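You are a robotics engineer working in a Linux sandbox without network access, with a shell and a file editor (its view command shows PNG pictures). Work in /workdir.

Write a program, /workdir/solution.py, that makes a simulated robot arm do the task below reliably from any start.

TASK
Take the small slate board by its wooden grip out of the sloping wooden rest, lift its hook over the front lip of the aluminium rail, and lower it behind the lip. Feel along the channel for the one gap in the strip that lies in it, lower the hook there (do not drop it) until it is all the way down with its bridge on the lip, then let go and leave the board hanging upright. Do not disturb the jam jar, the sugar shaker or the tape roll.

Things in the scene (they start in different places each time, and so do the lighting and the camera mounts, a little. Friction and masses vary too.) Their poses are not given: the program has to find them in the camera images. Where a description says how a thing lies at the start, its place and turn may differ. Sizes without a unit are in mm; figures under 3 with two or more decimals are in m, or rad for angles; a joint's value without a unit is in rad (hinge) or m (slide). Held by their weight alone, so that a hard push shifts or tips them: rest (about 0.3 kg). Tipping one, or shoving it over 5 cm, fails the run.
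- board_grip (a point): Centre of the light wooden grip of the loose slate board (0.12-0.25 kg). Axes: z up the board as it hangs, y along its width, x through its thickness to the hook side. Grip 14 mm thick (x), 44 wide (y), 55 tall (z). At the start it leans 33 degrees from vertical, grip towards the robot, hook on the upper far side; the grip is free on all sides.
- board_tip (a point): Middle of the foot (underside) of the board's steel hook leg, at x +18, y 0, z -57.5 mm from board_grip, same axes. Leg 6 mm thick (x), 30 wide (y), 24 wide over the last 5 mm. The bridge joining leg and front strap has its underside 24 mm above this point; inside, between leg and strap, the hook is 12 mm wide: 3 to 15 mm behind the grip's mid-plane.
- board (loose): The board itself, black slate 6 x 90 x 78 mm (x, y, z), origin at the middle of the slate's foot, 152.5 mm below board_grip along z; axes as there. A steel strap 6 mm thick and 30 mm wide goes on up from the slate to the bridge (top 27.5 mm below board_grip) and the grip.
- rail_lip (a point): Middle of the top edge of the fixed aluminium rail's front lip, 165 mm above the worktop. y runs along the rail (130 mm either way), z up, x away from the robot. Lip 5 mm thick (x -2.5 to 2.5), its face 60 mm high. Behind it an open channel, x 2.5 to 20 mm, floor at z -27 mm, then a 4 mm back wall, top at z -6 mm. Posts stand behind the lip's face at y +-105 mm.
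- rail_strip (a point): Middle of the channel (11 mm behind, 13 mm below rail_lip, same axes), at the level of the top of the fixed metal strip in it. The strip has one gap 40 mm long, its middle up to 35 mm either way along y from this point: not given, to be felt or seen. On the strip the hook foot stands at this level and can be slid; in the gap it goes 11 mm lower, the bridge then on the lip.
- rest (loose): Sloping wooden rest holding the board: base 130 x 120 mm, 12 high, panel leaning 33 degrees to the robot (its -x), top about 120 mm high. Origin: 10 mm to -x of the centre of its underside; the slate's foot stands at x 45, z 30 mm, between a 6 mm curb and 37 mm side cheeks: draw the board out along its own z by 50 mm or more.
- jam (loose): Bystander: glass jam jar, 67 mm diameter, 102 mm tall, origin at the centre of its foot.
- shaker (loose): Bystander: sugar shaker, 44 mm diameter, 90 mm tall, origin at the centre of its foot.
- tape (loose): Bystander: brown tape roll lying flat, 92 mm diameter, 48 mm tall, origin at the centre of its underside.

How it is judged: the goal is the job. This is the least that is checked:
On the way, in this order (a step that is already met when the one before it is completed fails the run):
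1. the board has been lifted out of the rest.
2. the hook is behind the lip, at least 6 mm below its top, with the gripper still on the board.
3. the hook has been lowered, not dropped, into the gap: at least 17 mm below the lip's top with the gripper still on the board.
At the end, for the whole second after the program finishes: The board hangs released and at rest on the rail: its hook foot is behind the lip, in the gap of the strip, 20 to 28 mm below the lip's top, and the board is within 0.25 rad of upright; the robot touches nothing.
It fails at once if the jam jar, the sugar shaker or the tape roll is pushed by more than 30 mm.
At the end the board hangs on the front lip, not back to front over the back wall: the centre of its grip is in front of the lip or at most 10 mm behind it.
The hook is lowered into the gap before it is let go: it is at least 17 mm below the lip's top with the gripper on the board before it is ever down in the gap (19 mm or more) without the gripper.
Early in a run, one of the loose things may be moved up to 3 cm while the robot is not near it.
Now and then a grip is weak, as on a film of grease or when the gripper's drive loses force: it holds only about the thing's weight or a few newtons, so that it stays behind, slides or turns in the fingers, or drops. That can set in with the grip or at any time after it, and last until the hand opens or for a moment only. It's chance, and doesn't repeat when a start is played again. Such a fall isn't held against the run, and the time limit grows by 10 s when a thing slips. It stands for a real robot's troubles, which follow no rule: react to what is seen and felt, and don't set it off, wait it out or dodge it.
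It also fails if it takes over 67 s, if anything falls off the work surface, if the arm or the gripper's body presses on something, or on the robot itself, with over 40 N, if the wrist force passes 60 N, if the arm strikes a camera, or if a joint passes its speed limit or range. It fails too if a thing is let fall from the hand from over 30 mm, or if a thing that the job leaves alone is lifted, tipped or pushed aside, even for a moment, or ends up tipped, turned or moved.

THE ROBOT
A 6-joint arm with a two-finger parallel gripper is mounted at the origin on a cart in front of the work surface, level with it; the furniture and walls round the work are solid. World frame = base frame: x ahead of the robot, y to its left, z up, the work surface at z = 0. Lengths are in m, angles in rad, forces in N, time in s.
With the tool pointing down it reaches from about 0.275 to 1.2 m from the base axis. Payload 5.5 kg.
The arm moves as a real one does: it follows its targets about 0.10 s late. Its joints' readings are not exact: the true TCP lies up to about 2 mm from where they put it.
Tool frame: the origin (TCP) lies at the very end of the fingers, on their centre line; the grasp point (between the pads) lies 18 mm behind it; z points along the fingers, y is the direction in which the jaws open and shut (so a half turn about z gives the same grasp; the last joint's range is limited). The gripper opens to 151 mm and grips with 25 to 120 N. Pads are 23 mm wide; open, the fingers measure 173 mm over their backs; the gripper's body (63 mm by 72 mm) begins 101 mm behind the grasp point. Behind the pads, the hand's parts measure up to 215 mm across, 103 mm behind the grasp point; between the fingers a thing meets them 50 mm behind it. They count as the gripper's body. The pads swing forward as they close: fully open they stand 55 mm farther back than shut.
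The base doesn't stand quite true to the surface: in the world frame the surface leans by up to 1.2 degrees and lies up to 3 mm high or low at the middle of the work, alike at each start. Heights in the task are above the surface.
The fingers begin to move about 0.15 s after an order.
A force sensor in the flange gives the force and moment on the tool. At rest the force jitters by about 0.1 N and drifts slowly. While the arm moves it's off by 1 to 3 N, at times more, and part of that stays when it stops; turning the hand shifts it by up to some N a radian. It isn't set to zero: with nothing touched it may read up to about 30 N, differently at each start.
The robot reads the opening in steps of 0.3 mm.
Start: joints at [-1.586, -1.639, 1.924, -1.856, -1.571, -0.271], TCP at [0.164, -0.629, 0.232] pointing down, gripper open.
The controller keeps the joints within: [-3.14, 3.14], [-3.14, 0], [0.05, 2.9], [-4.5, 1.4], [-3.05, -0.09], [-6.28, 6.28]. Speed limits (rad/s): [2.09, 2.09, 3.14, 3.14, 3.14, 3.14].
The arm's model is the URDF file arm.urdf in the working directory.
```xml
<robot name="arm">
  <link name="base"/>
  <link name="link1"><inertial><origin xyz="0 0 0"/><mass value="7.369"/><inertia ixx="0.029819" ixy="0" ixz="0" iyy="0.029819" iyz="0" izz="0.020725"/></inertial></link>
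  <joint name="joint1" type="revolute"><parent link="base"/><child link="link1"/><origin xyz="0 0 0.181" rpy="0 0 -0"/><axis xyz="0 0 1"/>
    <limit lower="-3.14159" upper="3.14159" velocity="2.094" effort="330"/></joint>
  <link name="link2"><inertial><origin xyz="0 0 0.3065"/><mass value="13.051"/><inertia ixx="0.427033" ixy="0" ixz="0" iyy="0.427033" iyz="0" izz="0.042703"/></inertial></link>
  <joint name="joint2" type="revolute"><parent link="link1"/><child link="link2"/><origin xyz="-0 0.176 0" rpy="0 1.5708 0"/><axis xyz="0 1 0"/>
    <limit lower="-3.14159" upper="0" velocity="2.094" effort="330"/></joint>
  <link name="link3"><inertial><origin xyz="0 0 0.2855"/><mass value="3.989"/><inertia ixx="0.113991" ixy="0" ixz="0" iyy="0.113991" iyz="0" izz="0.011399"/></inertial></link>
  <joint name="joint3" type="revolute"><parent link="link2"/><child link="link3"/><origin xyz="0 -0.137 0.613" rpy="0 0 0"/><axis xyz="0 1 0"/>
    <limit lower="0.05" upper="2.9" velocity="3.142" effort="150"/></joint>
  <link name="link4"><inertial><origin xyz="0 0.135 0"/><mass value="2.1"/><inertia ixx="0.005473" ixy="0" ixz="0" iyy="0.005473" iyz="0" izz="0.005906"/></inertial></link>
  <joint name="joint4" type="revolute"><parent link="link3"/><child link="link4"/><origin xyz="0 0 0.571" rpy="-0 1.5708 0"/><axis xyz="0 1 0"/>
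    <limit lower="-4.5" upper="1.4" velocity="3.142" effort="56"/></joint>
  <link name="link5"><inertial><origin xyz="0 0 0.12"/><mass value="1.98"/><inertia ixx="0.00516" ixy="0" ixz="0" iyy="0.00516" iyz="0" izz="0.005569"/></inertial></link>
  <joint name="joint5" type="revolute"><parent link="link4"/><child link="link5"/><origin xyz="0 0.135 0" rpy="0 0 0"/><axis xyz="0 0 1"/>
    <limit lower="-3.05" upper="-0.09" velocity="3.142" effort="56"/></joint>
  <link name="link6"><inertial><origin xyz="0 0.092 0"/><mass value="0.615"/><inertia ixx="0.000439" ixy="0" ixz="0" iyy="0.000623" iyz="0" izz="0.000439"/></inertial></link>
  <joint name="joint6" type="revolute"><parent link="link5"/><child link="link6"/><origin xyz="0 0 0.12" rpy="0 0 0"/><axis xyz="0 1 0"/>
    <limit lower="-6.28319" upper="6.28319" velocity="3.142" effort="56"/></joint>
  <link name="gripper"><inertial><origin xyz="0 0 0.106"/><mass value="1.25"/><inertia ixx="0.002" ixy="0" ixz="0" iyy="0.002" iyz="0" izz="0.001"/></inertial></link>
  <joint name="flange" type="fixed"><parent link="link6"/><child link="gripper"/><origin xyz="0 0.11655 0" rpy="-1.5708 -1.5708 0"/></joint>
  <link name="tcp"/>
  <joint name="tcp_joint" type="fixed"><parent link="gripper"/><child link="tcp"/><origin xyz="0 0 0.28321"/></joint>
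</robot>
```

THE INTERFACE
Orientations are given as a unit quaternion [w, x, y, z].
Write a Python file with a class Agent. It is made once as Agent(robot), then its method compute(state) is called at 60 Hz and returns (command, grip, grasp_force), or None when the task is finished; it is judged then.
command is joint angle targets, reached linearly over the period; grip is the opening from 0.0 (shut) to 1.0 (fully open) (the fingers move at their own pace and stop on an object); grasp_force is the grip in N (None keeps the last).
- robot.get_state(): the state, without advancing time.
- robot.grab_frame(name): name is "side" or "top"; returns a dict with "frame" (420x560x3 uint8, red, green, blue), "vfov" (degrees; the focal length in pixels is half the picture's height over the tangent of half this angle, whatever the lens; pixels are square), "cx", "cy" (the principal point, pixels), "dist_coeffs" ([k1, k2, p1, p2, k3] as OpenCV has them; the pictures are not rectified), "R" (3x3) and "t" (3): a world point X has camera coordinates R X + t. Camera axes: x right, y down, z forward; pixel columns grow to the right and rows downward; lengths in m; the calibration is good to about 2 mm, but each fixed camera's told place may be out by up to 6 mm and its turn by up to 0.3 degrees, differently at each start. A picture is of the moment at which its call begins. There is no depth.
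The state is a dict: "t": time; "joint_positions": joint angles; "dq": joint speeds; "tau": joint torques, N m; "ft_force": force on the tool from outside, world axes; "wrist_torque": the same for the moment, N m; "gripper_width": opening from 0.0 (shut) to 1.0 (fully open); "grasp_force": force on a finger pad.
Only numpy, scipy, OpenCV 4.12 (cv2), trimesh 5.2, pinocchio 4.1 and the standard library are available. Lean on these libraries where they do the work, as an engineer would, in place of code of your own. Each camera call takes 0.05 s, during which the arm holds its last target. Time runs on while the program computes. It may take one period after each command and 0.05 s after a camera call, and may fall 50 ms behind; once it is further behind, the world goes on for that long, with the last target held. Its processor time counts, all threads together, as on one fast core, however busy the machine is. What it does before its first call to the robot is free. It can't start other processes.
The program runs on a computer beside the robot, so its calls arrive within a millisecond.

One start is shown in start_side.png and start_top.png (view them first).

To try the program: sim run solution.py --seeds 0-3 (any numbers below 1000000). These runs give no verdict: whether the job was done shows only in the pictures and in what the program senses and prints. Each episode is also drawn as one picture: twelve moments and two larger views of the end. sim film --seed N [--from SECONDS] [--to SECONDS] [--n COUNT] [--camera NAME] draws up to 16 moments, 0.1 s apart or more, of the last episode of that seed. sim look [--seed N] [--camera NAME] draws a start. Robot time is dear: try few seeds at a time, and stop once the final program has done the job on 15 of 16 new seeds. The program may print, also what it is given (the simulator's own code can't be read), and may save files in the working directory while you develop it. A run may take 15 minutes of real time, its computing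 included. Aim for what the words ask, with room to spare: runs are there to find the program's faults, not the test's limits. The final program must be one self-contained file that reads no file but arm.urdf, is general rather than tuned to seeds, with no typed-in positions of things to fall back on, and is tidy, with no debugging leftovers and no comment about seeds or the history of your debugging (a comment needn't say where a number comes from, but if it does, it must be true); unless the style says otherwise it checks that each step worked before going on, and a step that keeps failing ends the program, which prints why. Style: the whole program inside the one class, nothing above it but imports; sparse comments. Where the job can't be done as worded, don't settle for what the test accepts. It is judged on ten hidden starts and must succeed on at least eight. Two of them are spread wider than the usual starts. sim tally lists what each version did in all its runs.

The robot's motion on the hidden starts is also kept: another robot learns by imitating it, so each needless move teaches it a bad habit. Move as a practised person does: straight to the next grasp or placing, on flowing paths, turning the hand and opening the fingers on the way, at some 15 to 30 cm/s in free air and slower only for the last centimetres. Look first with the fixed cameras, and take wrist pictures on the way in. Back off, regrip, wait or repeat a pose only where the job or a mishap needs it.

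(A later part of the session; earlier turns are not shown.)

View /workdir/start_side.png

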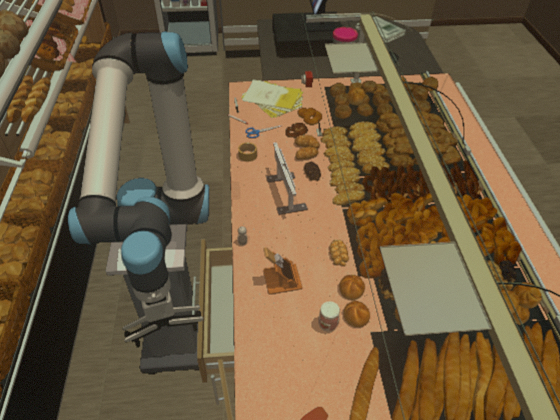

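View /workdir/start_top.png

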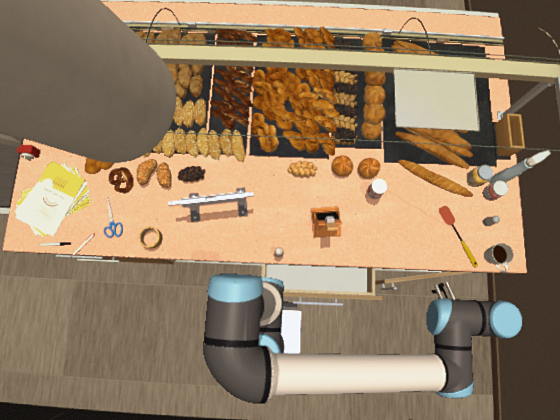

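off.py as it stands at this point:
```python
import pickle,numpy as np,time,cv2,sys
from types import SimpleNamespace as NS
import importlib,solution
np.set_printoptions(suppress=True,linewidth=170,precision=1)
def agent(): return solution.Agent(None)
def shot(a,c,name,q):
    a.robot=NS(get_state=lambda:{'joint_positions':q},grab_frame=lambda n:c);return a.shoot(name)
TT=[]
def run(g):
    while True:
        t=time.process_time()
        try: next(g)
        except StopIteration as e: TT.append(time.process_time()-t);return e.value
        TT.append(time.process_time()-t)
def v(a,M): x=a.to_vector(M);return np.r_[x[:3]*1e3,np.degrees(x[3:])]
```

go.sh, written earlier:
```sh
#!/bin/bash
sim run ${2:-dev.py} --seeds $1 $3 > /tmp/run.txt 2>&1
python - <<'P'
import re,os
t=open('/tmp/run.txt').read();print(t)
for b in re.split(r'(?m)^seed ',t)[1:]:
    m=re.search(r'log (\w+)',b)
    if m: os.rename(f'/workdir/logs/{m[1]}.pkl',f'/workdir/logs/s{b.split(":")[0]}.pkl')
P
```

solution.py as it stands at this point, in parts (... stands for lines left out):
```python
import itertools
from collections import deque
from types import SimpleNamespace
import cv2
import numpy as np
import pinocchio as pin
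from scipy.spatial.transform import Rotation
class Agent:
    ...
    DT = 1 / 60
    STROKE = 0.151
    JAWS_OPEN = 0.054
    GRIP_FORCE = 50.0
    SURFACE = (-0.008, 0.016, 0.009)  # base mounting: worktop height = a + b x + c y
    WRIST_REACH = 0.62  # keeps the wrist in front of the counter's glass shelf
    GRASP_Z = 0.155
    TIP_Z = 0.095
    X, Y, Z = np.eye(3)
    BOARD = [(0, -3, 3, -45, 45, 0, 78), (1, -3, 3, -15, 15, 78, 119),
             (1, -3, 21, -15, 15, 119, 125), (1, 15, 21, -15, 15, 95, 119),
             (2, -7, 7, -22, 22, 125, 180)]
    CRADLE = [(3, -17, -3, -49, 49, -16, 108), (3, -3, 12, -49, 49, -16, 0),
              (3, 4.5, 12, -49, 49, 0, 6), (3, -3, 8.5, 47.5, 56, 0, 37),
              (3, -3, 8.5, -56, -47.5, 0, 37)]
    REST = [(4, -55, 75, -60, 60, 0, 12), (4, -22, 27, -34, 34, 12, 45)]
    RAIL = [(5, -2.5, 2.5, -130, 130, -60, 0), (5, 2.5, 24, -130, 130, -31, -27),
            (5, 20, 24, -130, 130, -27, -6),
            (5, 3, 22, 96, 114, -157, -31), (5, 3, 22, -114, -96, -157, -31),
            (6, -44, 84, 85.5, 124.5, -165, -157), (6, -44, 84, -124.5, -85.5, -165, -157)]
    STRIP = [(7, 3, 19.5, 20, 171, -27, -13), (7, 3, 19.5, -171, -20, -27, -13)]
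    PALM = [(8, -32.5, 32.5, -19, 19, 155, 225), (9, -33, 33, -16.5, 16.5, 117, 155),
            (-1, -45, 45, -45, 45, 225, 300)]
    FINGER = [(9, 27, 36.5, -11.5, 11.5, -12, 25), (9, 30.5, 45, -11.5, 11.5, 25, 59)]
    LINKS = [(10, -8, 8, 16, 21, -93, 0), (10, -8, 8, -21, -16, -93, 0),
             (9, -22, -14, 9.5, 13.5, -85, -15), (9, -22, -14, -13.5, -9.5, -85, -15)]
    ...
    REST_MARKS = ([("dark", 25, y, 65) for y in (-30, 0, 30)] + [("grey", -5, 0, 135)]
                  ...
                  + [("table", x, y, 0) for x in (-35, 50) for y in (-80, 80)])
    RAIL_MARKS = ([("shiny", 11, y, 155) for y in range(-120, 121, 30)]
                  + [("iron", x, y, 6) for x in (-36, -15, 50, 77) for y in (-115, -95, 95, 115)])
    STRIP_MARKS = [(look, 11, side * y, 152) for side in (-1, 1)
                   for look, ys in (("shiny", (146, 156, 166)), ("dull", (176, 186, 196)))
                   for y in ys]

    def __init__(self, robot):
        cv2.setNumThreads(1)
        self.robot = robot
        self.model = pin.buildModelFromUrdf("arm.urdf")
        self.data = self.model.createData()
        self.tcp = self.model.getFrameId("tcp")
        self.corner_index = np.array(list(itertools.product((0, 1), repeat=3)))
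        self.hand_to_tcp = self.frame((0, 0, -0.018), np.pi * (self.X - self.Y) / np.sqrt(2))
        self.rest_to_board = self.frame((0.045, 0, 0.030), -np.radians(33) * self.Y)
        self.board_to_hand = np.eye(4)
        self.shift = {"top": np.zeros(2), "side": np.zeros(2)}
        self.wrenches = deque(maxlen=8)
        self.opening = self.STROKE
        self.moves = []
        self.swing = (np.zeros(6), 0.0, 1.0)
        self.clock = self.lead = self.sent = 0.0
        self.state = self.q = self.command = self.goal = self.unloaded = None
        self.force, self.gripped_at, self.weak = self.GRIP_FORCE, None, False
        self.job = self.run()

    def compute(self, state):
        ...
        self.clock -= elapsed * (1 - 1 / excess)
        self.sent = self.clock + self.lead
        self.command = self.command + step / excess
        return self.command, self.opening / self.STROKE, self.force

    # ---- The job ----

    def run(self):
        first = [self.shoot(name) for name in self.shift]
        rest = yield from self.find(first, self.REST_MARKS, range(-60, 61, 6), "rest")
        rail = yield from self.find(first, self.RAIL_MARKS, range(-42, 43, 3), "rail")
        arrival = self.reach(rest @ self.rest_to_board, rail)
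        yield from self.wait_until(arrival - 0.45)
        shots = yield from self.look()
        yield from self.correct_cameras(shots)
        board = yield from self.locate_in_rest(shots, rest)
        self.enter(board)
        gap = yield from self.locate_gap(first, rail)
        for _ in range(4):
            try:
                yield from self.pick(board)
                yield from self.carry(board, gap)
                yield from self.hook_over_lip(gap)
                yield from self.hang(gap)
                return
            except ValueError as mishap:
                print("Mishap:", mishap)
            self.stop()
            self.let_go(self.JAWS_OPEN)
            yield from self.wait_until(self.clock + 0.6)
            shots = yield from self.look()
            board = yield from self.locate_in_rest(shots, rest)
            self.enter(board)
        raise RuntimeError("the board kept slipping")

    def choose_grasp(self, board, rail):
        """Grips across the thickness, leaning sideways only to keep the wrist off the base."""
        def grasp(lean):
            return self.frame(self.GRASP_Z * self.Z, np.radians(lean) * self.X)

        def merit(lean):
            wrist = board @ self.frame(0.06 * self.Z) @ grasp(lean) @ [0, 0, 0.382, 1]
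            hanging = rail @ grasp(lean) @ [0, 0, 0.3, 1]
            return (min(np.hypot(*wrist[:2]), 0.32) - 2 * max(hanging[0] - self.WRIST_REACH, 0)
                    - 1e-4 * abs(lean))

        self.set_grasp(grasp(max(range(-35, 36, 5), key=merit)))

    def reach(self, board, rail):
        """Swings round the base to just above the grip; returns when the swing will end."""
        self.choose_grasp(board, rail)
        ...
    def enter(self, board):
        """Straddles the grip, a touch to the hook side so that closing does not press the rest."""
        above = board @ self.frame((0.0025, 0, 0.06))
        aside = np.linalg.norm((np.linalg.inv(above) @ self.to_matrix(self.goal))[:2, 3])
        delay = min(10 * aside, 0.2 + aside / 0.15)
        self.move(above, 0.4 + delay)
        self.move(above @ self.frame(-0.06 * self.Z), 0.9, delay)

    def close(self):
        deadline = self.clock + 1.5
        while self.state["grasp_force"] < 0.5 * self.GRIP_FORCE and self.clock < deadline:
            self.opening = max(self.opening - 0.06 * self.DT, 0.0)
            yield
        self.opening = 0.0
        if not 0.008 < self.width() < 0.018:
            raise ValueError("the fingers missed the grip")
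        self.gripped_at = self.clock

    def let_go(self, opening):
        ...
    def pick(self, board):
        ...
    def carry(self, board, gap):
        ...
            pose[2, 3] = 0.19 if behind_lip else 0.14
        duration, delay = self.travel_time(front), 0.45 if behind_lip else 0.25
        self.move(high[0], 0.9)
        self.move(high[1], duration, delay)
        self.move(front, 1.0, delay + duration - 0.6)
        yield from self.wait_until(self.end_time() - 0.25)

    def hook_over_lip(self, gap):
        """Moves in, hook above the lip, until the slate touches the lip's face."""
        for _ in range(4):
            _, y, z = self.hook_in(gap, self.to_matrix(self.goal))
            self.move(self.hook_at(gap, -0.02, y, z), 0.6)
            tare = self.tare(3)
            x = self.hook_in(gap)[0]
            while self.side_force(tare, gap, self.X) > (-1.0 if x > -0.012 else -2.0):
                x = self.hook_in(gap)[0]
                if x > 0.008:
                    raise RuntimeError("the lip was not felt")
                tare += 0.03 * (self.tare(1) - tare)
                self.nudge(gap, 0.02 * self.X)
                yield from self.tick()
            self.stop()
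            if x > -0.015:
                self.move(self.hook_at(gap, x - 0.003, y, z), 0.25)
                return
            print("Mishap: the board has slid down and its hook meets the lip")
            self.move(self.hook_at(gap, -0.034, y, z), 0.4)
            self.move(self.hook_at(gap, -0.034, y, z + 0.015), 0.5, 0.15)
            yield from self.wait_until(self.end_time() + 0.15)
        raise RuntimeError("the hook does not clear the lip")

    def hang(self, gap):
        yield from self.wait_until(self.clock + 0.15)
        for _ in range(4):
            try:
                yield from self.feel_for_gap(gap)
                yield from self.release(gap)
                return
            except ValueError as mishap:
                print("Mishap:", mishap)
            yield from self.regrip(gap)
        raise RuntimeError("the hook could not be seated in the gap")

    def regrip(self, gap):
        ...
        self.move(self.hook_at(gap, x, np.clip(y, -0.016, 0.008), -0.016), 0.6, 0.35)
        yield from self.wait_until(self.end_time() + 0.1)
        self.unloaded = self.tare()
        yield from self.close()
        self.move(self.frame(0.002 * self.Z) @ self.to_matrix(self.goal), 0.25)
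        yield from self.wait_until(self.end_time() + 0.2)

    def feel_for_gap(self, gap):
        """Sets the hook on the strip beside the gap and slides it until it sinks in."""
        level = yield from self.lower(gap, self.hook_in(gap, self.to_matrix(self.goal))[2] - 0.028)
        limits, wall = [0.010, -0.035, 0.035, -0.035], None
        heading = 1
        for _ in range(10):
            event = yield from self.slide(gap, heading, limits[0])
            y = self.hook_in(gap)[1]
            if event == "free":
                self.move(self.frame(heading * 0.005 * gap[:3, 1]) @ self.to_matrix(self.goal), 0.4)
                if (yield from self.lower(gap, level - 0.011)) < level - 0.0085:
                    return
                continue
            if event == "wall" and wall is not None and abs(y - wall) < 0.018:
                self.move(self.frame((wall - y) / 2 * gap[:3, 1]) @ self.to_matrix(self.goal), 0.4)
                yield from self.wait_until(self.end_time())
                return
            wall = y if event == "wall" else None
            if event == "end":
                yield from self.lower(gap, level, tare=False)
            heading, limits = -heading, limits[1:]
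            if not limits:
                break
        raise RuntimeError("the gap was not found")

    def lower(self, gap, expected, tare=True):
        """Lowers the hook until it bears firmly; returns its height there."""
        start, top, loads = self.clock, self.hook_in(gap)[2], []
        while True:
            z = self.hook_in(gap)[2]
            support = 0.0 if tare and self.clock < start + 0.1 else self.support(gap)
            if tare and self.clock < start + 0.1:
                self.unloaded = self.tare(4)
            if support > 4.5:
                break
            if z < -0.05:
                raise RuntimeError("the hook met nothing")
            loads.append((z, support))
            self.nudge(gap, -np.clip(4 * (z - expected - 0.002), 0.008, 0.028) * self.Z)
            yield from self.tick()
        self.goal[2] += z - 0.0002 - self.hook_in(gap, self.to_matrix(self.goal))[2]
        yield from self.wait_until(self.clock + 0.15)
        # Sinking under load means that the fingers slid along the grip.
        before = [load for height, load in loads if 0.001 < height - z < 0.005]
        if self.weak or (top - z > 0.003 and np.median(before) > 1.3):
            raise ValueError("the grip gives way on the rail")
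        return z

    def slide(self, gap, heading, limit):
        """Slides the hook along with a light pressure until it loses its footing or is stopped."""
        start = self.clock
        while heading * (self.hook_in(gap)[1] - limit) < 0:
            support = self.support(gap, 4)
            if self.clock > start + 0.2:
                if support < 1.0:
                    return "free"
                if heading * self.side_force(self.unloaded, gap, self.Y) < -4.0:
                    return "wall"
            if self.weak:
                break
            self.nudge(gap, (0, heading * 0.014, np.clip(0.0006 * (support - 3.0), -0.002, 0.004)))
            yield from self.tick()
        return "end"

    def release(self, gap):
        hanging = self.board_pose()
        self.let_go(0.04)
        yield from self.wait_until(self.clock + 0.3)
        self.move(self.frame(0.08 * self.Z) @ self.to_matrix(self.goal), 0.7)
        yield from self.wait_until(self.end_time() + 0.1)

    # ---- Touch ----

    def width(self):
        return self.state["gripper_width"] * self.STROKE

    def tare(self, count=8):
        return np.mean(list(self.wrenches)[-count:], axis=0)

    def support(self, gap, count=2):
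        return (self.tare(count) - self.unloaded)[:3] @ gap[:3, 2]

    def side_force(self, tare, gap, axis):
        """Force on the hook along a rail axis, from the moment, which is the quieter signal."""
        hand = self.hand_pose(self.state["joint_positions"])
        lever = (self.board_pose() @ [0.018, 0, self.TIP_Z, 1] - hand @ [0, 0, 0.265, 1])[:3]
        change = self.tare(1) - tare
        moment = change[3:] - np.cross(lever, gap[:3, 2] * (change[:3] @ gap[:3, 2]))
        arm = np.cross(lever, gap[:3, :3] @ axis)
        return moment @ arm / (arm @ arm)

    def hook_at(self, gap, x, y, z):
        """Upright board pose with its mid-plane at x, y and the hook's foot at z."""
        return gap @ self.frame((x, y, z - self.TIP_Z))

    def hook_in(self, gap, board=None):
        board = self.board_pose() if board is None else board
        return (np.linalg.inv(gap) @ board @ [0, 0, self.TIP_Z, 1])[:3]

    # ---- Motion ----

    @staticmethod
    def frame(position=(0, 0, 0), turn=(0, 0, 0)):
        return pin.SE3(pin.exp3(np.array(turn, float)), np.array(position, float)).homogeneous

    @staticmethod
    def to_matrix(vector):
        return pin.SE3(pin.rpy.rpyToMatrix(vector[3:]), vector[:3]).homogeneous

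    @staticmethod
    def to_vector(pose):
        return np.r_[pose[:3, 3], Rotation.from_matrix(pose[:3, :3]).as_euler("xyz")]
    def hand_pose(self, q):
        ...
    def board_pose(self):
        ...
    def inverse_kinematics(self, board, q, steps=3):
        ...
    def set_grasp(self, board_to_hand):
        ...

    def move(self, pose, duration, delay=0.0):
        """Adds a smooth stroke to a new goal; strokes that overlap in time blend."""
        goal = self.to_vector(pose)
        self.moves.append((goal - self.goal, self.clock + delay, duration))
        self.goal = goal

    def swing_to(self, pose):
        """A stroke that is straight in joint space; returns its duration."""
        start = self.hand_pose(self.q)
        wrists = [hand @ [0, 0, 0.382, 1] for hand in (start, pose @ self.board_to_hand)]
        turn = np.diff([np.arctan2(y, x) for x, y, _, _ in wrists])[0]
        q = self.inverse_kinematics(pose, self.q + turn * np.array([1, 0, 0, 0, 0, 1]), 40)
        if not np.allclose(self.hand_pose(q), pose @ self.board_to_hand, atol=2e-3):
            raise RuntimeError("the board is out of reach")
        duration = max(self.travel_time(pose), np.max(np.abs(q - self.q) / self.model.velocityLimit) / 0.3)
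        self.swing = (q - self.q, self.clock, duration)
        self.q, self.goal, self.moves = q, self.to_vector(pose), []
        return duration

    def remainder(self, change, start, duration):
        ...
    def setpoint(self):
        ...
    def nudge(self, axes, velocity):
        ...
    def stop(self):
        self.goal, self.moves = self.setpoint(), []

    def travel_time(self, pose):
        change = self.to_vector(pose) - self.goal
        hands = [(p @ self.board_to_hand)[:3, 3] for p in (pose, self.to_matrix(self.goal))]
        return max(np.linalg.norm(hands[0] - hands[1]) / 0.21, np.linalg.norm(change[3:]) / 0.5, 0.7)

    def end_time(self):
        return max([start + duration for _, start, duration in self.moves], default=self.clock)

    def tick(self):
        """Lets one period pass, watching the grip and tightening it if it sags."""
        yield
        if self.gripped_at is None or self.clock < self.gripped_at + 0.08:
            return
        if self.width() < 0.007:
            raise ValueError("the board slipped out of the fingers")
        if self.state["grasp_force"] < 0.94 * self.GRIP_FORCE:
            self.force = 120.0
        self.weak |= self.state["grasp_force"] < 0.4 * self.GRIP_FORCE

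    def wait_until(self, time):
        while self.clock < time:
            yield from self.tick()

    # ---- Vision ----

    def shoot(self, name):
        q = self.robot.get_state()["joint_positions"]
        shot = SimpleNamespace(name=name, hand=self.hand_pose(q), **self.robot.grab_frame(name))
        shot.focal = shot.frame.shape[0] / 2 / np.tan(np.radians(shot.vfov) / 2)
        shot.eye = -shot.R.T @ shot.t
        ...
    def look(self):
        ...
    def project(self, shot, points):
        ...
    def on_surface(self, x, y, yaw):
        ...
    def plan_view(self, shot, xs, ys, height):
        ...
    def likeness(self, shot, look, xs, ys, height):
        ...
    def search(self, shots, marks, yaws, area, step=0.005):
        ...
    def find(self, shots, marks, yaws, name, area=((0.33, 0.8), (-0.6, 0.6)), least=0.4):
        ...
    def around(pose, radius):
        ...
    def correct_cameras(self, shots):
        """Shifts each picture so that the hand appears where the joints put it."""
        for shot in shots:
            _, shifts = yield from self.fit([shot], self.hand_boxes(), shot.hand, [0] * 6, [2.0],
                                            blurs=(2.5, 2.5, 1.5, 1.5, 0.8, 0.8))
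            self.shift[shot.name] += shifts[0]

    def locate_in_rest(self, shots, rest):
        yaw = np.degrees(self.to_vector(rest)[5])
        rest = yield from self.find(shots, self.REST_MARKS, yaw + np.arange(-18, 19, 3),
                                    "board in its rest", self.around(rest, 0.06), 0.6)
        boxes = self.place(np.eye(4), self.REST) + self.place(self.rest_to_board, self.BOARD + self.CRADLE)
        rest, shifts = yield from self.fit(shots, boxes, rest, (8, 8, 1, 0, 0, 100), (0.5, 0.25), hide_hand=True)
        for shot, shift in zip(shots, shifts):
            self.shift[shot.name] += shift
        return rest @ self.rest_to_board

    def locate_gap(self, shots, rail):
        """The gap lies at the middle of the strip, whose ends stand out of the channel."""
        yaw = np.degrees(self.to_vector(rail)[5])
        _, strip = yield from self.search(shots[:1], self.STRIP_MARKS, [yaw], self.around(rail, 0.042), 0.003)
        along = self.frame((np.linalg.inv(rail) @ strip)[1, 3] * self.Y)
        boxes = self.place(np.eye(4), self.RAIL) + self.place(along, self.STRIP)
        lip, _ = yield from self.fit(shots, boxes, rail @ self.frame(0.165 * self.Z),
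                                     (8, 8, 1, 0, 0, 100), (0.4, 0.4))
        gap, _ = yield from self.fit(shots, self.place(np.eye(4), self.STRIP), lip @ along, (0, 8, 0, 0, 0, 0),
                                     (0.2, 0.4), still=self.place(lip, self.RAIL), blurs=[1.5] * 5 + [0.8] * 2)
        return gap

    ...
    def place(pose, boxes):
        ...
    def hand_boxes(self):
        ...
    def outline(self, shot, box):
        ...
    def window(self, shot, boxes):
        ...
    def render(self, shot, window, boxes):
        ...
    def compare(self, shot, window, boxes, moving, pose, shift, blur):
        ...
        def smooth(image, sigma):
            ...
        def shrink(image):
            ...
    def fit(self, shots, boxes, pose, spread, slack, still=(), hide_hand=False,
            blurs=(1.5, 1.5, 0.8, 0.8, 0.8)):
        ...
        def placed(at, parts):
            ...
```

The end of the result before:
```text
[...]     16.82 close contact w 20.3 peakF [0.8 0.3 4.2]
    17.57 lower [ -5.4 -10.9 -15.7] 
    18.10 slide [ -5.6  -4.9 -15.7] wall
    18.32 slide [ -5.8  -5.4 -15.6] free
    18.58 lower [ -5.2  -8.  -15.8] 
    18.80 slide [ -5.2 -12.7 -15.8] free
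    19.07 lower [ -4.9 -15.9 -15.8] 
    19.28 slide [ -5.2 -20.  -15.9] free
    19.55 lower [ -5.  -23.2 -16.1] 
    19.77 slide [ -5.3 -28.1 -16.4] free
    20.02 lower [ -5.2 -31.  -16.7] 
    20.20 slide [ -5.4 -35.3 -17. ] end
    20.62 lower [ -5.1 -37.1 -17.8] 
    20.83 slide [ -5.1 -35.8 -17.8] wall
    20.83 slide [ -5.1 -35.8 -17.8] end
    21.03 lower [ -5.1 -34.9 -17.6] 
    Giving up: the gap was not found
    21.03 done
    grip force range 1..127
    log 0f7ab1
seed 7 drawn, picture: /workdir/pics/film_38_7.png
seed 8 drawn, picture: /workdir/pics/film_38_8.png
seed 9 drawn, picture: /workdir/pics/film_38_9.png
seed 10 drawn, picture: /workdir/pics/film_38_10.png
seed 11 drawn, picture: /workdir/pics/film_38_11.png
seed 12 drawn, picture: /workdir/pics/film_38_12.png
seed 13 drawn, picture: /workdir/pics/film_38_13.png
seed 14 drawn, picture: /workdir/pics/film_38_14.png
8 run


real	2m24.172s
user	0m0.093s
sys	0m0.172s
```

```bash
cd /workdir; cat > ends.py <<'E'
from off import *
rows=[]
for s in eval(sys.argv[1]):
    log,shots,info=pickle.load(open(f'logs/s{s}.pkl','rb'));a=agent();r=[]
    for t,n,q,c in shots[-2:]:
        h=shot(a,c,n,q);p=a.project(h,np.array([.5,0.02,.08])).astype(int)
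        w,hh=(150,75) if n=='top' else (75,100)
        im=cv2.resize(c['frame'][p[1]-hh:p[1]+hh,p[0]-w:p[0]+w],None,fx=600/(2*hh),fy=600/(2*hh),interpolation=cv2.INTER_CUBIC);r.append(im)
    rows.append(np.hstack(r))
cv2.imwrite('/tmp/A.png',np.vstack(rows)[...,::-1])
E
python ends.py "9,10,12"
```

View /tmp/A.png

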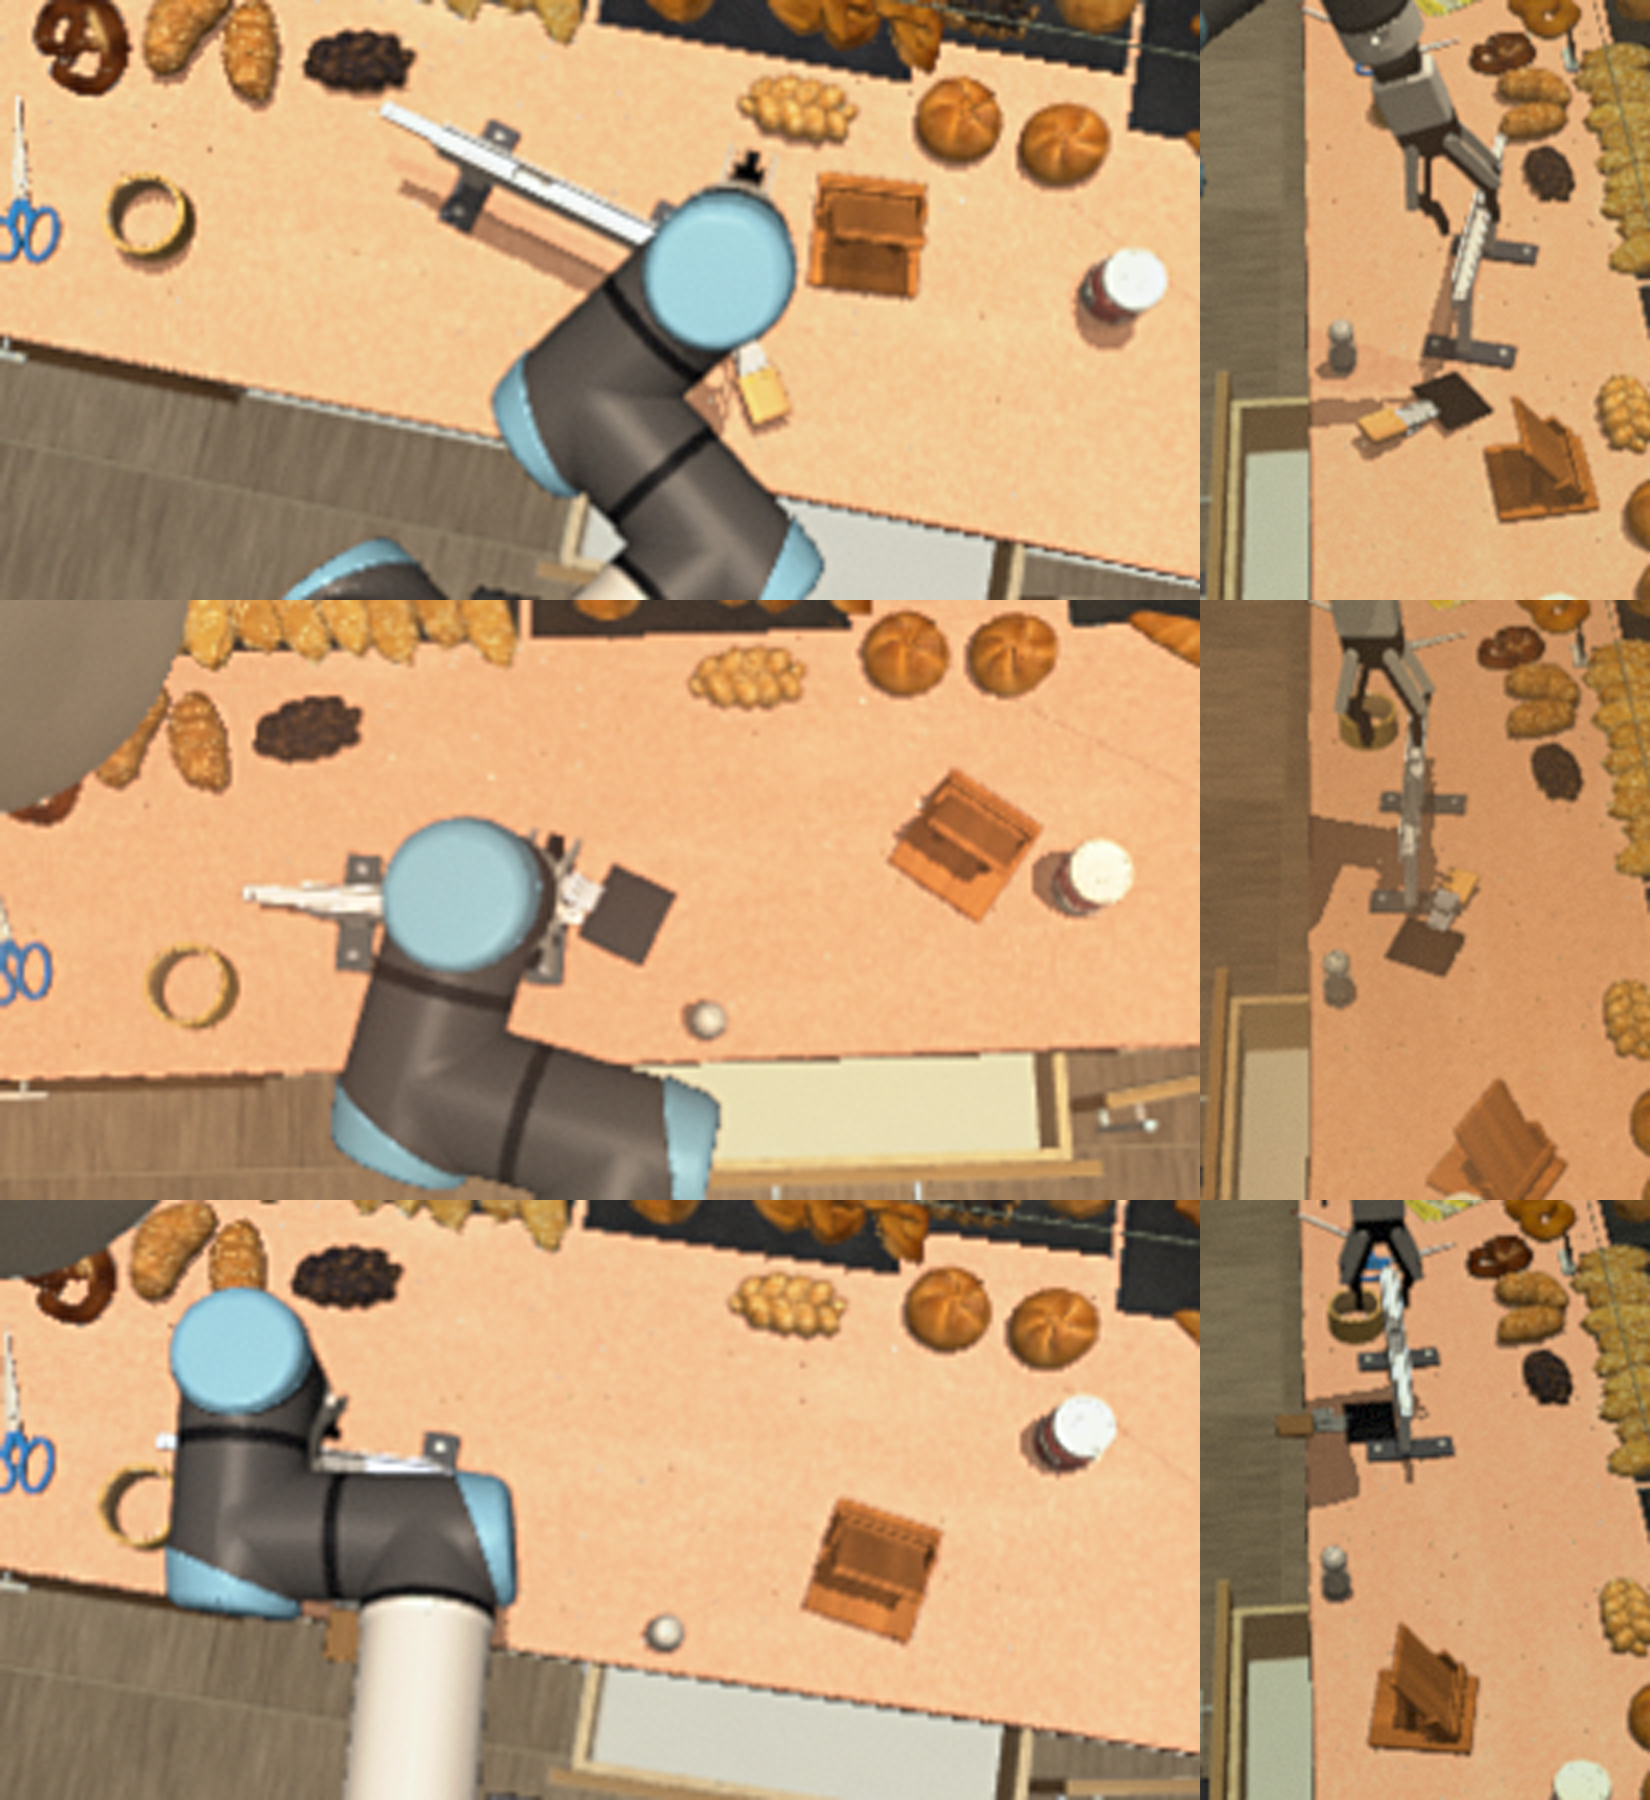

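```bash
cd /workdir; cp solution.py v2.py; python - <<'E'
s=open('solution.py').read()
def sub(a,b,new):
    global s
    i=s.index(a);j=s.index(b,i);s=s[:i]+new+s[j:]
def rep(a,b):
    global s
    assert s.count(a)==1,a;s=s.replace(a,b)
rep('''
    def __init__''','''    FALLEN_MARKS = ([("dark", x, y, 6) for x in (85, 113, 141) for y in (-33, 0, 33)]
                    + [("grey", 42, 0, 22), ("wood", -12, 0, 16), ("wood", 12, 0, 16)]
                    + [("table", x, y, 0) for x, y in ((113, -60), (113, 60), (168, 0), (50, -35), (50, 35))])

    def __init__''')
rep("self.force, self.gripped_at, self.weak = self.GRIP_FORCE, None, False","self.force, self.grip, self.gripped_at = self.GRIP_FORCE, \"open\", 0.0")
sub("    def run(self)","    def choose_grasp",'''    def run(self):
        home = self.hand_pose(self.q)
        first = [self.shoot(name) for name in self.shift]
        rest = yield from self.find(first, self.REST_MARKS, range(-60, 61, 6), "rest")
        rail = yield from self.find(first, self.RAIL_MARKS, range(-42, 43, 3), "rail")
        arrival = self.reach(rest @ self.rest_to_board, rail)
        yield from self.wait_until(arrival - 0.45)
        shots = yield from self.look()
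        yield from self.correct_cameras(shots)
        board = yield from self.locate_in_rest(shots, rest)
        if board is None:
            raise RuntimeError("the board is not in its rest")
        self.enter(board)
        gap = yield from self.locate_gap(first, rail)
        for _ in range(4):
            try:
                if board is not None:
                    yield from self.pick(board)
                    yield from self.carry(gap, 0.032)
                    yield from self.hook_over_lip(gap)
                else:
                    yield from self.pick_fallen(home)
                    yield from self.carry(gap, 0.08)
                    yield from self.square_on_lip(gap)
                yield from self.feel_for_gap(gap)
                yield from self.release()
                return
            except ValueError as mishap:
                print("Mishap:", mishap)
            self.stop()
            self.let_go(self.JAWS_OPEN)
            yield from self.wait_until(self.clock + 0.6)
            if board is not None:
                board = yield from self.locate_in_rest((yield from self.look()), rest)
            if board is not None:
                self.enter(board)
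        raise RuntimeError("the board kept slipping")

''')
sub("    def close(self)","    def hook_over_lip",'''    def arrive(self, along, opening):
        """Sees the strokes out, narrowing the jaws at the end; backs off if the fingers strike."""
        tare = self.tare()
        while self.clock < self.end_time():
            if self.clock > self.end_time() - 0.3:
                self.opening = opening
            if (self.tare(3) - tare)[:3] @ along > 8:
                self.stop(at_once=True)
                self.move(self.frame(0.05 * along) @ self.to_matrix(self.goal), 0.6)
                yield from self.wait_until(self.end_time())
                raise ValueError("the fingers struck something")
            yield

    def close(self, thickness):
        deadline = self.clock + 1.0
        while self.state["grasp_force"] < 0.5 * self.GRIP_FORCE and self.clock < deadline:
            self.opening = max(self.opening - 0.06 * self.DT, 0.0)
            yield
        if abs(self.width() - thickness) > 0.005:
            raise ValueError("the fingers missed the grip")
        self.opening, self.grip, self.gripped_at = 0.0, "firm", self.clock

    def let_go(self, opening):
        self.opening, self.force, self.grip = opening, self.GRIP_FORCE, "open"

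    def pick(self, board):
        """Grips the board and draws it along itself; a grip that fades is taken afresh."""
        along = board[:3, 2]
        yield from self.arrive(along, 0.024)
        seated = self.to_matrix(self.goal)
        for _ in range(3):
            yield from self.close(0.014)
            self.move(seated @ self.frame(0.065 * self.Z), 0.8)
            while self.clock < self.end_time() - 0.3 and self.grip != "weak":
                yield from self.tick()
            if self.grip != "weak":
                return
            print("Mishap: the grip is weak, so the board goes back into the rest")
            self.stop()
            self.move(seated @ self.frame(-0.002 * self.X), 1.2)
            tare = self.tare()
            while self.clock < self.end_time() and (self.tare(2) - tare)[:3] @ along < 8:
                yield from self.tick()
            self.stop(at_once=True)
            self.let_go(0.026)
            self.move(seated, 0.4, 0.3)
            yield from self.wait_until(self.end_time())
        raise RuntimeError("the grip stays weak")

    def pick_fallen(self, home):
        """Pinches a lying board's grip by its sides, so lightly that it swings upright when lifted."""
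        self.move(self.frame(max(0.18 - self.goal[2], 0) * self.Z) @ self.to_matrix(self.goal), 0.7)
        yield from self.wait_until(self.end_time())
        yield from self.wait_until(self.clock + self.swing_to(home @ np.linalg.inv(self.board_to_hand), 0.3))
        board = yield from self.locate_fallen((yield from self.look()))
        pivot = board @ self.frame(0.147 * self.Z)
        facing = -np.sign(board[2, 0]) * board[:3, 2]
        yaw = np.arctan2(facing[1], facing[0])
        upright = self.on_surface(*pivot[:2, 3], yaw)
        upright[2, 3] = max(pivot[2, 3], upright[2, 3] + 0.007) - 0.147
        self.set_grasp(self.frame(0.156 * self.Z, -np.copysign(np.pi / 2, yaw) * self.Z))
        self.opening = 0.066
        duration = self.swing_to(self.frame(0.22 * self.Z) @ upright, 0.26)
        yield from self.wait_until(self.clock + duration - 0.3)
        self.move(self.frame(0.02 * self.Z) @ upright, 1.3)
        self.move(upright, 0.9, 0.9)
        yield from self.arrive(self.Z, 0.0447)
        self.grip, deadline = "loose", self.clock + 4.0
        while self.state["grasp_force"] < 0.8 * self.PINCH_FORCE:
            if self.clock > deadline:
                raise ValueError("the fingers missed the grip")
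            yield from self.tick()
        self.move(self.frame(0.19 * self.Z) @ upright, 2.2, 0.3)
        yield from self.wait_until(self.end_time() - 0.3)

    def carry(self, gap, standoff):
        """Arches the board over the things on the worktop to the front of the lip."""
        start = self.to_matrix(self.goal)
        front = self.hook_at(gap, -standoff, -0.014 if self.grip == "firm" else 0.0, 0.015)
        behind_lip = (np.linalg.inv(gap) @ start)[0, 3] > -standoff
        high = [pose.copy() for pose in (start, front)]
        for pose in high:
            pose[2, 3] = 0.19 if behind_lip else 0.14
        duration, delay = self.travel_time(front), 0.45 if behind_lip else 0.25
        rise = max(0.9, (high[0][2, 3] - start[2, 3]) / 0.14)
        delay += rise - 0.9
        self.move(high[0], rise)
        self.move(high[1], duration, delay)
        self.move(front, 1.0, delay + duration - 0.6)
        yield from self.wait_until(self.end_time() - 0.25)

    def square_on_lip(self, gap):
        """Lets the lip's face push a loosely held board upright, then grips it firmly."""
        self.move(self.hook_at(gap, -0.0055, 0, 0.02), 1.8)
        yield from self.wait_until(self.end_time() + 0.15)
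        yield from self.close(0.044)
        self.move(self.hook_at(gap, -0.0075, 0, 0.02), 0.25)

''')
sub("    def hang(self","    # ---- Touch",'''    def feel_for_gap(self, gap):
        """Sets the hook on the strip just short of the gap and slides it until it sinks in.

        A grip that gives way cannot drag the hook far, so it goes to where the gap was seen.
        """
        yield from self.wait_until(self.clock + 0.15)
        if self.grip == "firm":
            level = yield from self.lower(gap, self.goal_in(gap)[2] - 0.028)
            if level < -0.0215 and abs(self.hook_in(gap)[1]) < 0.003:
                return
            if (yield from self.sweep(gap, level, [0.012, -0.035, 0.035])):
                return
            if self.grip == "firm":
                raise RuntimeError("the gap was not found")
        print("Mishap: the grip gives way, so the hook goes straight to the gap")
        x, y, z = self.goal_in(gap)
        self.move(self.hook_at(gap, x, 0, max(z, -0.012)), 0.1 + abs(y) / 0.025)
        yield from self.wait_until(self.end_time() + 0.15)
        level = yield from self.lower(gap, -0.02, insist=True)
        if level > -0.0215:
            self.grip, self.gripped_at = "firm", self.clock
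            if not (yield from self.sweep(gap, level, [0.009, -0.009, 0.0])):
                yield from self.lower(gap, level, insist=True)

    def sweep(self, gap, level, limits):
        """Slides to each limit in turn; true once the hook has sunk, or is stopped both ways."""
        wall = None
        for limit in limits:
            heading = np.sign(limit - self.hook_in(gap)[1])
            for _ in range(8):
                if self.grip != "firm":
                    return False
                event = yield from self.slide(gap, heading, limit)
                if event != "free":
                    break
                self.move(self.frame(heading * 0.005 * gap[:3, 1]) @ self.to_matrix(self.goal), 0.4)
                depth = yield from self.lower(gap, level - 0.011)
                if depth < level - 0.0085:
                    return True
            y = self.hook_in(gap)[1]
            if event == "wall" and wall is not None and abs(y - wall) < 0.018:
                self.move(self.frame((wall - y) / 2 * gap[:3, 1]) @ self.to_matrix(self.goal), 0.4)
                yield from self.wait_until(self.end_time())
                return True
            wall = y if event == "wall" else None
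            if event == "end":
                yield from self.lower(gap, level, fresh=False)
        return False

    def lower(self, gap, expected, fresh=True, insist=False):
        """Lowers the hook until it bears firmly or the grip gives way; returns its height."""
        start = self.clock
        free_at = z = self.hook_in(gap)[2]
        while fresh and self.clock < start + 0.1 or self.support(gap) < 4.5:
            z = self.hook_in(gap)[2]
            if fresh and self.clock < start + 0.1:
                self.unloaded = self.tare(4)
            if self.support(gap) < 1.8:
                free_at = z
            if free_at - z > 0.0025 and not insist:
                self.grip = "weak"
                break
            if z < -0.05:
                raise RuntimeError("the hook met nothing")
            self.nudge(gap, -np.clip(4 * (z - expected - 0.002), 0.008, 0.028) * self.Z)
            yield from self.tick()
        self.goal[2] += z - 0.0002 - self.goal_in(gap)[2]
        yield from self.wait_until(self.clock + 0.15)
        return z

    def slide(self, gap, heading, limit):
        """Slides the hook along with a light pressure until it loses its footing or is stopped."""
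        start = self.clock
        while heading * (self.hook_in(gap)[1] - limit) < 0 and self.grip == "firm":
            support = self.support(gap, 4)
            if self.clock > start + 0.2:
                if support < 1.0:
                    return "free"
                if heading * self.side_force(self.unloaded, gap, self.Y) < -4.0:
                    return "wall"
            self.nudge(gap, (0, heading * 0.014, np.clip(0.0006 * (support - 3.0), -0.002, 0.004)))
            yield from self.tick()
        return "end"

    def release(self):
        held, deadline = self.width(), self.clock + 1.5
        self.let_go(held + 0.028)
        while self.width() < held + 0.018:
            if self.clock > deadline:
                raise RuntimeError("the fingers do not open")
            yield
        self.move(self.frame(0.07 * self.Z) @ self.to_matrix(self.goal), 0.6)
        yield from self.wait_until(self.end_time() + 0.1)

''')
rep("    SURFACE =","    PINCH_FORCE = 4.0\n    SURFACE =")
rep("_, y, z = self.hook_in(gap, self.to_matrix(self.goal))","_, y, z = self.goal_in(gap)")
rep("    # ---- Motion ----",'''    def goal_in(self, gap):
        return self.hook_in(gap, self.to_matrix(self.goal))

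    # ---- Motion ----''')
rep("def swing_to(self, pose):","def swing_to(self, pose, speed=0.21):")
rep("max(self.travel_time(pose), np","max(self.travel_time(pose, speed), np")
sub("    def stop(","    def end_time",'''    def stop(self, at_once=False):
        """Ends all strokes at the present setpoint, or at the arm's lagging pose."""
        self.goal = self.to_vector(self.board_pose()) if at_once else self.setpoint()
        self.moves = []

    def travel_time(self, pose, speed=0.21):
        start, end = (p @ self.board_to_hand for p in (self.to_matrix(self.goal), pose))
        turn = np.linalg.norm(pin.log3(start[:3, :3].T @ end[:3, :3]))
        return max(np.linalg.norm(end[:3, 3] - start[:3, 3]) / speed, min(turn / 0.5, 1 + turn / 1.2), 0.7)

''')
sub("    def tick","    def wait_until",'''    def tick(self):
        """Lets one period pass, watching the grip and tightening it if it sags."""
        yield
        pad = self.state["grasp_force"]
        if self.grip == "loose":
            self.opening += 1e-4 * np.clip(pad - self.PINCH_FORCE, -5, 5) * self.DT
            if self.width() < 0.0425:
                raise ValueError("the board slipped out of the fingers")
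        elif self.grip != "open" and self.clock > self.gripped_at + 0.08:
            if self.width() < 0.007:
                raise ValueError("the board slipped out of the fingers")
            if pad < 0.94 * self.GRIP_FORCE:
                self.force = 120.0
            if pad < 0.4 * self.GRIP_FORCE:
                self.grip = "weak"

''')
sub("    def find(","    @staticmethod\n    def around",'''    def find(self, shots, marks, yaws, name, area=((0.33, 0.8), (-0.6, 0.6))):
        score, pose = yield from self.search(shots, marks, yaws, area)
        if score < 0.4:
            raise RuntimeError(f"the {name} was not found in the pictures")
        return pose

''')
sub("    def locate_in_rest","        boxes = self.place(np.eye(4), self.REST)",'''    def locate_in_rest(self, shots, rest):
        """The board's pose, or None if it is not in the rest."""
        yaws = np.degrees(self.to_vector(rest)[5]) + np.arange(-18, 19, 3)
        score, rest = yield from self.search(shots, self.REST_MARKS, yaws, self.around(rest, 0.06))
        if score < 0.6:
            return None
''')
rep("    def locate_gap",'''    def locate_fallen(self, shots):
        spot = yield from self.find(shots, self.FALLEN_MARKS, range(0, 360, 5), "fallen board",
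                                    ((0.27, 0.75), (-0.5, 0.5)))
        lying = spot @ self.frame((0.1525, 0, 0.003), -1.54 * self.Y)
        board, _ = yield from self.fit(shots, self.place(np.eye(4), self.BOARD), lying, (5, 8, 8, 100, 60, 30),
                                       (0.3, 0.3), blurs=[1.5] * 4 + [0.8] * 4)
        return board

    def locate_gap''')
open('solution.py','w').write(s)
s=open('dev.py').read()
s+='''
wrap('locate_fallen',lambda s,a,r:('grip',(r@[0,0,.1525,1])[:3]*1e3,'z',r[:3,2]*100,'x',r[:3,0]*100))
def snapwrap(name):
    base=getattr(Agent,name)
    def wrapped(s,*a,**k):
        r=yield from base(s,*a,**k);s.note(name,'pad %.1f w %.1f'%(s.state['grasp_force'],s.width()*1e3));return r
    setattr(Agent,name,wrapped)
snapwrap('pick_fallen');snapwrap('square_on_lip')
'''
open('dev.py','w').write(s)
E
cat > t5.py <<'E'
from off import *
for s in (9,10,12):
    log,shots,info=pickle.load(open(f'logs/s{s}.pkl','rb'));a=agent();a.shift=info[0][5]
    sh=[shot(a,c,n,q) for t,n,q,c in shots]
    for h in(sh[-1:],sh[:2]):
        sc,p=run(a.search(h,a.FALLEN_MARKS,range(0,360,5),((.27,.75),(-.5,.5))));print(s,sc,v(a,p))
E
python t5.py
cat > faults.json <<'E'
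{"0c8a31":{"tag":"carry","dt":0.6,"w":18,"dur":0.35},"0999f0":{"tag":"hook_over_lip","dt":0.0,"w":18,"dur":0.35},"12c063":{"tag":"lower","dt":0.3,"w":13.6},"0f7ab1":{"tag":"slide","dt":0.0,"w":13.9}}
E
time ./go.sh 9,11,12,14 fault.py
```

```text
9 0.8479692 [ 440.  -160.    -2.4   -0.    -1.1   30. ]
9 0.56611156 [ 695.  -270.     0.7   -0.8    0.7  160. ]
10 0.6512318 [ 560.    95.     1.8    0.5    0.9 -120. ]
10 0.5390995 [ 580.  -445.    -2.7   -1.    -0.3  100. ]
12 0.6742294 [320.  275.   -0.4   0.6  -0.9  -5. ]
12 0.67735904 [ 525.  -320.    -2.5   -1.     0.1  125. ]
seed 9: stopped at 9.48 s: the program stopped with an error, or used up its computing time (9.48 s)
  peaks (forces smoothed over 0.04 s; joint_speed as a share of its limit): {'wrist_N': 4.93, 'joint_speed': 0.45}
  printed:
    Traceback (most recent call last):
      File "/workdir/fault.py", line 10, in compute
        o=super().compute(st)
      File "/workdir/dev.py", line 19, in compute
        out=super().compute(st);n=s.stack();tag=n[-1] if n else ''
      File "/workdir/solution.py", line 90, in compute
        next(self.job)
        ~~~~^^^^^^^^^^
      File "/workdir/solution.py", line 141, in run
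        board = yield from self.locate_in_rest((yield from self.look()), rest)
                ^^^^^^^^^^^^^^^^^^^^^^^^^^^^^^^^^^^^^^^^^^^^^^^^^^^^^^^^^^^^^^
      File "/workdir/dev.py", line 35, in wrapped
        s.info.append((s.state['t'],name,r if not isinstance(r,tuple) else None,s.board_pose(),s.board_to_hand,{k:v.copy() for k,v in s.shift.items()}));s.note(name,*show(s,a,r));return r
                                                                                                                                                                      ~~~~^^^^^^^
      File "/workdir/dev.py", line 37, in <lambda>
        wrap('locate_in_rest',lambda s,a,r:(s.v(r),'moved',s.v(r@np.linalg.inv(s.rest_to_board))[[0,1,5]]-s.v(a[1])[[0,1,5]],'shift',*s.shift.values(),'lean',s.v(s.board_to_hand)[3].round()))
                                            ~~~^^^
      File "/workdir/dev.py", line 12, in v
        def v(s,M): x=s.to_vector(M);return np.r_[x[:3]*1e3,np.degrees(x[3:])]
                      ~~~~~~~~~~~^^^
      File "/workdir/solution.py", line 434, in to_vector
        return np.r_[pose[:3, 3], Rotation.from_matrix(pose[:3, :3]).as_euler("xyz")]
                     ~~~~^^^^^^^
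    TypeError: 'NoneType' object is not subscriptable
    FAULT {'tag': 'carry', 'dt': 0.6, 'w': 18, 'dur': 0.35}
    3.00 locate_in_rest [ 674.8 -242.5   30.8    0.5  -34.     4.4] moved [ 0.4 -6.  -1.3] shift [-0.1 -1.3] [-2.6 -1.5] lean 0.0
    3.47 locate_gap [578.  111.9 167.4   0.7  -0.8 -15. ]
    4.33 close contact w 17.5 peakF [1.2 1.  2.2]
    Mishap: the grip is weak, so the board goes back into the rest
    6.88 close contact w 13.7 peakF [1.5 0.9 2.5]
    Mishap: the board slipped out of the fingers
seed 11: ran (17.54 s, 0.06 s of it while the program computed)
  peaks (forces smoothed over 0.04 s; joint_speed as a share of its limit): {'wrist_N': 5.59, 'joint_speed': 0.59}
  printed:
    FAULT {'tag': 'lower', 'dt': 0.3, 'w': 13.6}
    2.88 locate_in_rest [ 489.2 -229.3   27.6    1.1  -33.5  -30.5] moved [ 5.7 -1.6 -5.9] shift [-0.1  2.5] [-0.2 -0.8] lean 35.0
    3.35 locate_gap [492.  258.9 167.5   0.5  -0.9   0.5]
    4.22 close contact w 14.5 peakF [1.7 1.1 3.4]
    Mishap: the grip is weak, so the board goes back into the rest
    6.77 close contact w 16.5 peakF [0.9 1.1 2.6]
    10.65 hook_over_lip [ -3.1 -14.   14.8] 
    12.63 lower [ -6.2 -14.  -15.1] 
    Mishap: the grip gives way, so the hook goes straight to the gap
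    15.10 lower [ -6.2   0.1 -26.2] 
    16.08 done
    grip force range 11..50
    log 12c063
seed 12: stopped at 9.05 s: the program stopped with an error, or used up its computing time (9.05 s)
  peaks (forces smoothed over 0.04 s; joint_speed as a share of its limit): {'wrist_N': 5.09, 'joint_speed': 0.61}
  printed:
    Traceback (most recent call last):
      File "/workdir/fault.py", line 10, in compute
        o=super().compute(st)
      File "/workdir/dev.py", line 19, in compute
        out=super().compute(st);n=s.stack();tag=n[-1] if n else ''
      File "/workdir/solution.py", line 90, in compute
        next(self.job)
        ~~~~^^^^^^^^^^
      File "/workdir/solution.py", line 141, in run
        board = yield from self.locate_in_rest((yield from self.look()), rest)
                ^^^^^^^^^^^^^^^^^^^^^^^^^^^^^^^^^^^^^^^^^^^^^^^^^^^^^^^^^^^^^^
      File "/workdir/dev.py", line 35, in wrapped
        s.info.append((s.state['t'],name,r if not isinstance(r,tuple) else None,s.board_pose(),s.board_to_hand,{k:v.copy() for k,v in s.shift.items()}));s.note(name,*show(s,a,r));return r
                                                                                                                                                                      ~~~~^^^^^^^
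      File "/workdir/dev.py", line 37, in <lambda>
        wrap('locate_in_rest',lambda s,a,r:(s.v(r),'moved',s.v(r@np.linalg.inv(s.rest_to_board))[[0,1,5]]-s.v(a[1])[[0,1,5]],'shift',*s.shift.values(),'lean',s.v(s.board_to_hand)[3].round()))
                                            ~~~^^^
      File "/workdir/dev.py", line 12, in v
        def v(s,M): x=s.to_vector(M);return np.r_[x[:3]*1e3,np.degrees(x[3:])]
                      ~~~~~~~~~~~^^^
      File "/workdir/solution.py", line 434, in to_vector
        return np.r_[pose[:3, 3], Rotation.from_matrix(pose[:3, :3]).as_euler("xyz")]
                     ~~~~^^^^^^^
    TypeError: 'NoneType' object is not subscriptable
    FAULT {'tag': 'hook_over_lip', 'dt': 0.0, 'w': 18, 'dur': 0.35}
    2.50 locate_in_rest [ 518.1 -283.8   27.9    0.8  -33.8  -10.4] moved [ 4.3 -5.7 -4. ] shift [-1.3  0.1] [-2.1 -0.3] lean 5.0
    2.97 locate_gap [473.1 289.8 167.2   0.5  -0.9   1.2]
    3.85 close contact w 13.7 peakF [1.6 1.7 2.6]
    Mishap: the board slipped out of the fingers
seed 14: ran (15.28 s)
  peaks (forces smoothed over 0.04 s; joint_speed as a share of its limit): {'wrist_N': 5.47, 'joint_speed': 0.53}
  printed:
    FAULT {'tag': 'slide', 'dt': 0.0, 'w': 13.9}
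    2.57 locate_in_rest [ 604.2 -267.8   29.3    0.3  -34.    13.8] moved [ 1.   1.6 -4. ] shift [-1.9  0.1] [-0.9  0.7] lean 0.0
    3.03 locate_gap [509.4 250.9 167.4   0.7  -0.8 -14.8]
    3.87 close contact w 13.7 peakF [1.7 1.3 1.7]
    8.55 hook_over_lip [ -2.7 -14.   14.9] 
    10.27 lower [ -5.8 -13.9 -12.8] 
    10.45 slide [ -5.8 -12.7 -12.8] end
    10.75 lower [ -5.8 -11.3 -13.4] 
    Mishap: the grip gives way, so the hook goes straight to the gap
    12.90 lower [ -5.8   0.1 -24.4] 
    13.88 done
    grip force range 3..51
    log 0f7ab1
seed 9 drawn, picture: /workdir/pics/film_42_9.png
seed 11 drawn, picture: /workdir/pics/film_42_11.png
seed 12 drawn, picture: /workdir/pics/film_42_12.png
seed 14 drawn, picture: /workdir/pics/film_42_14.png
4 run


real	1m56.004s
user	0m0.050s
sys	0m0.061s
```

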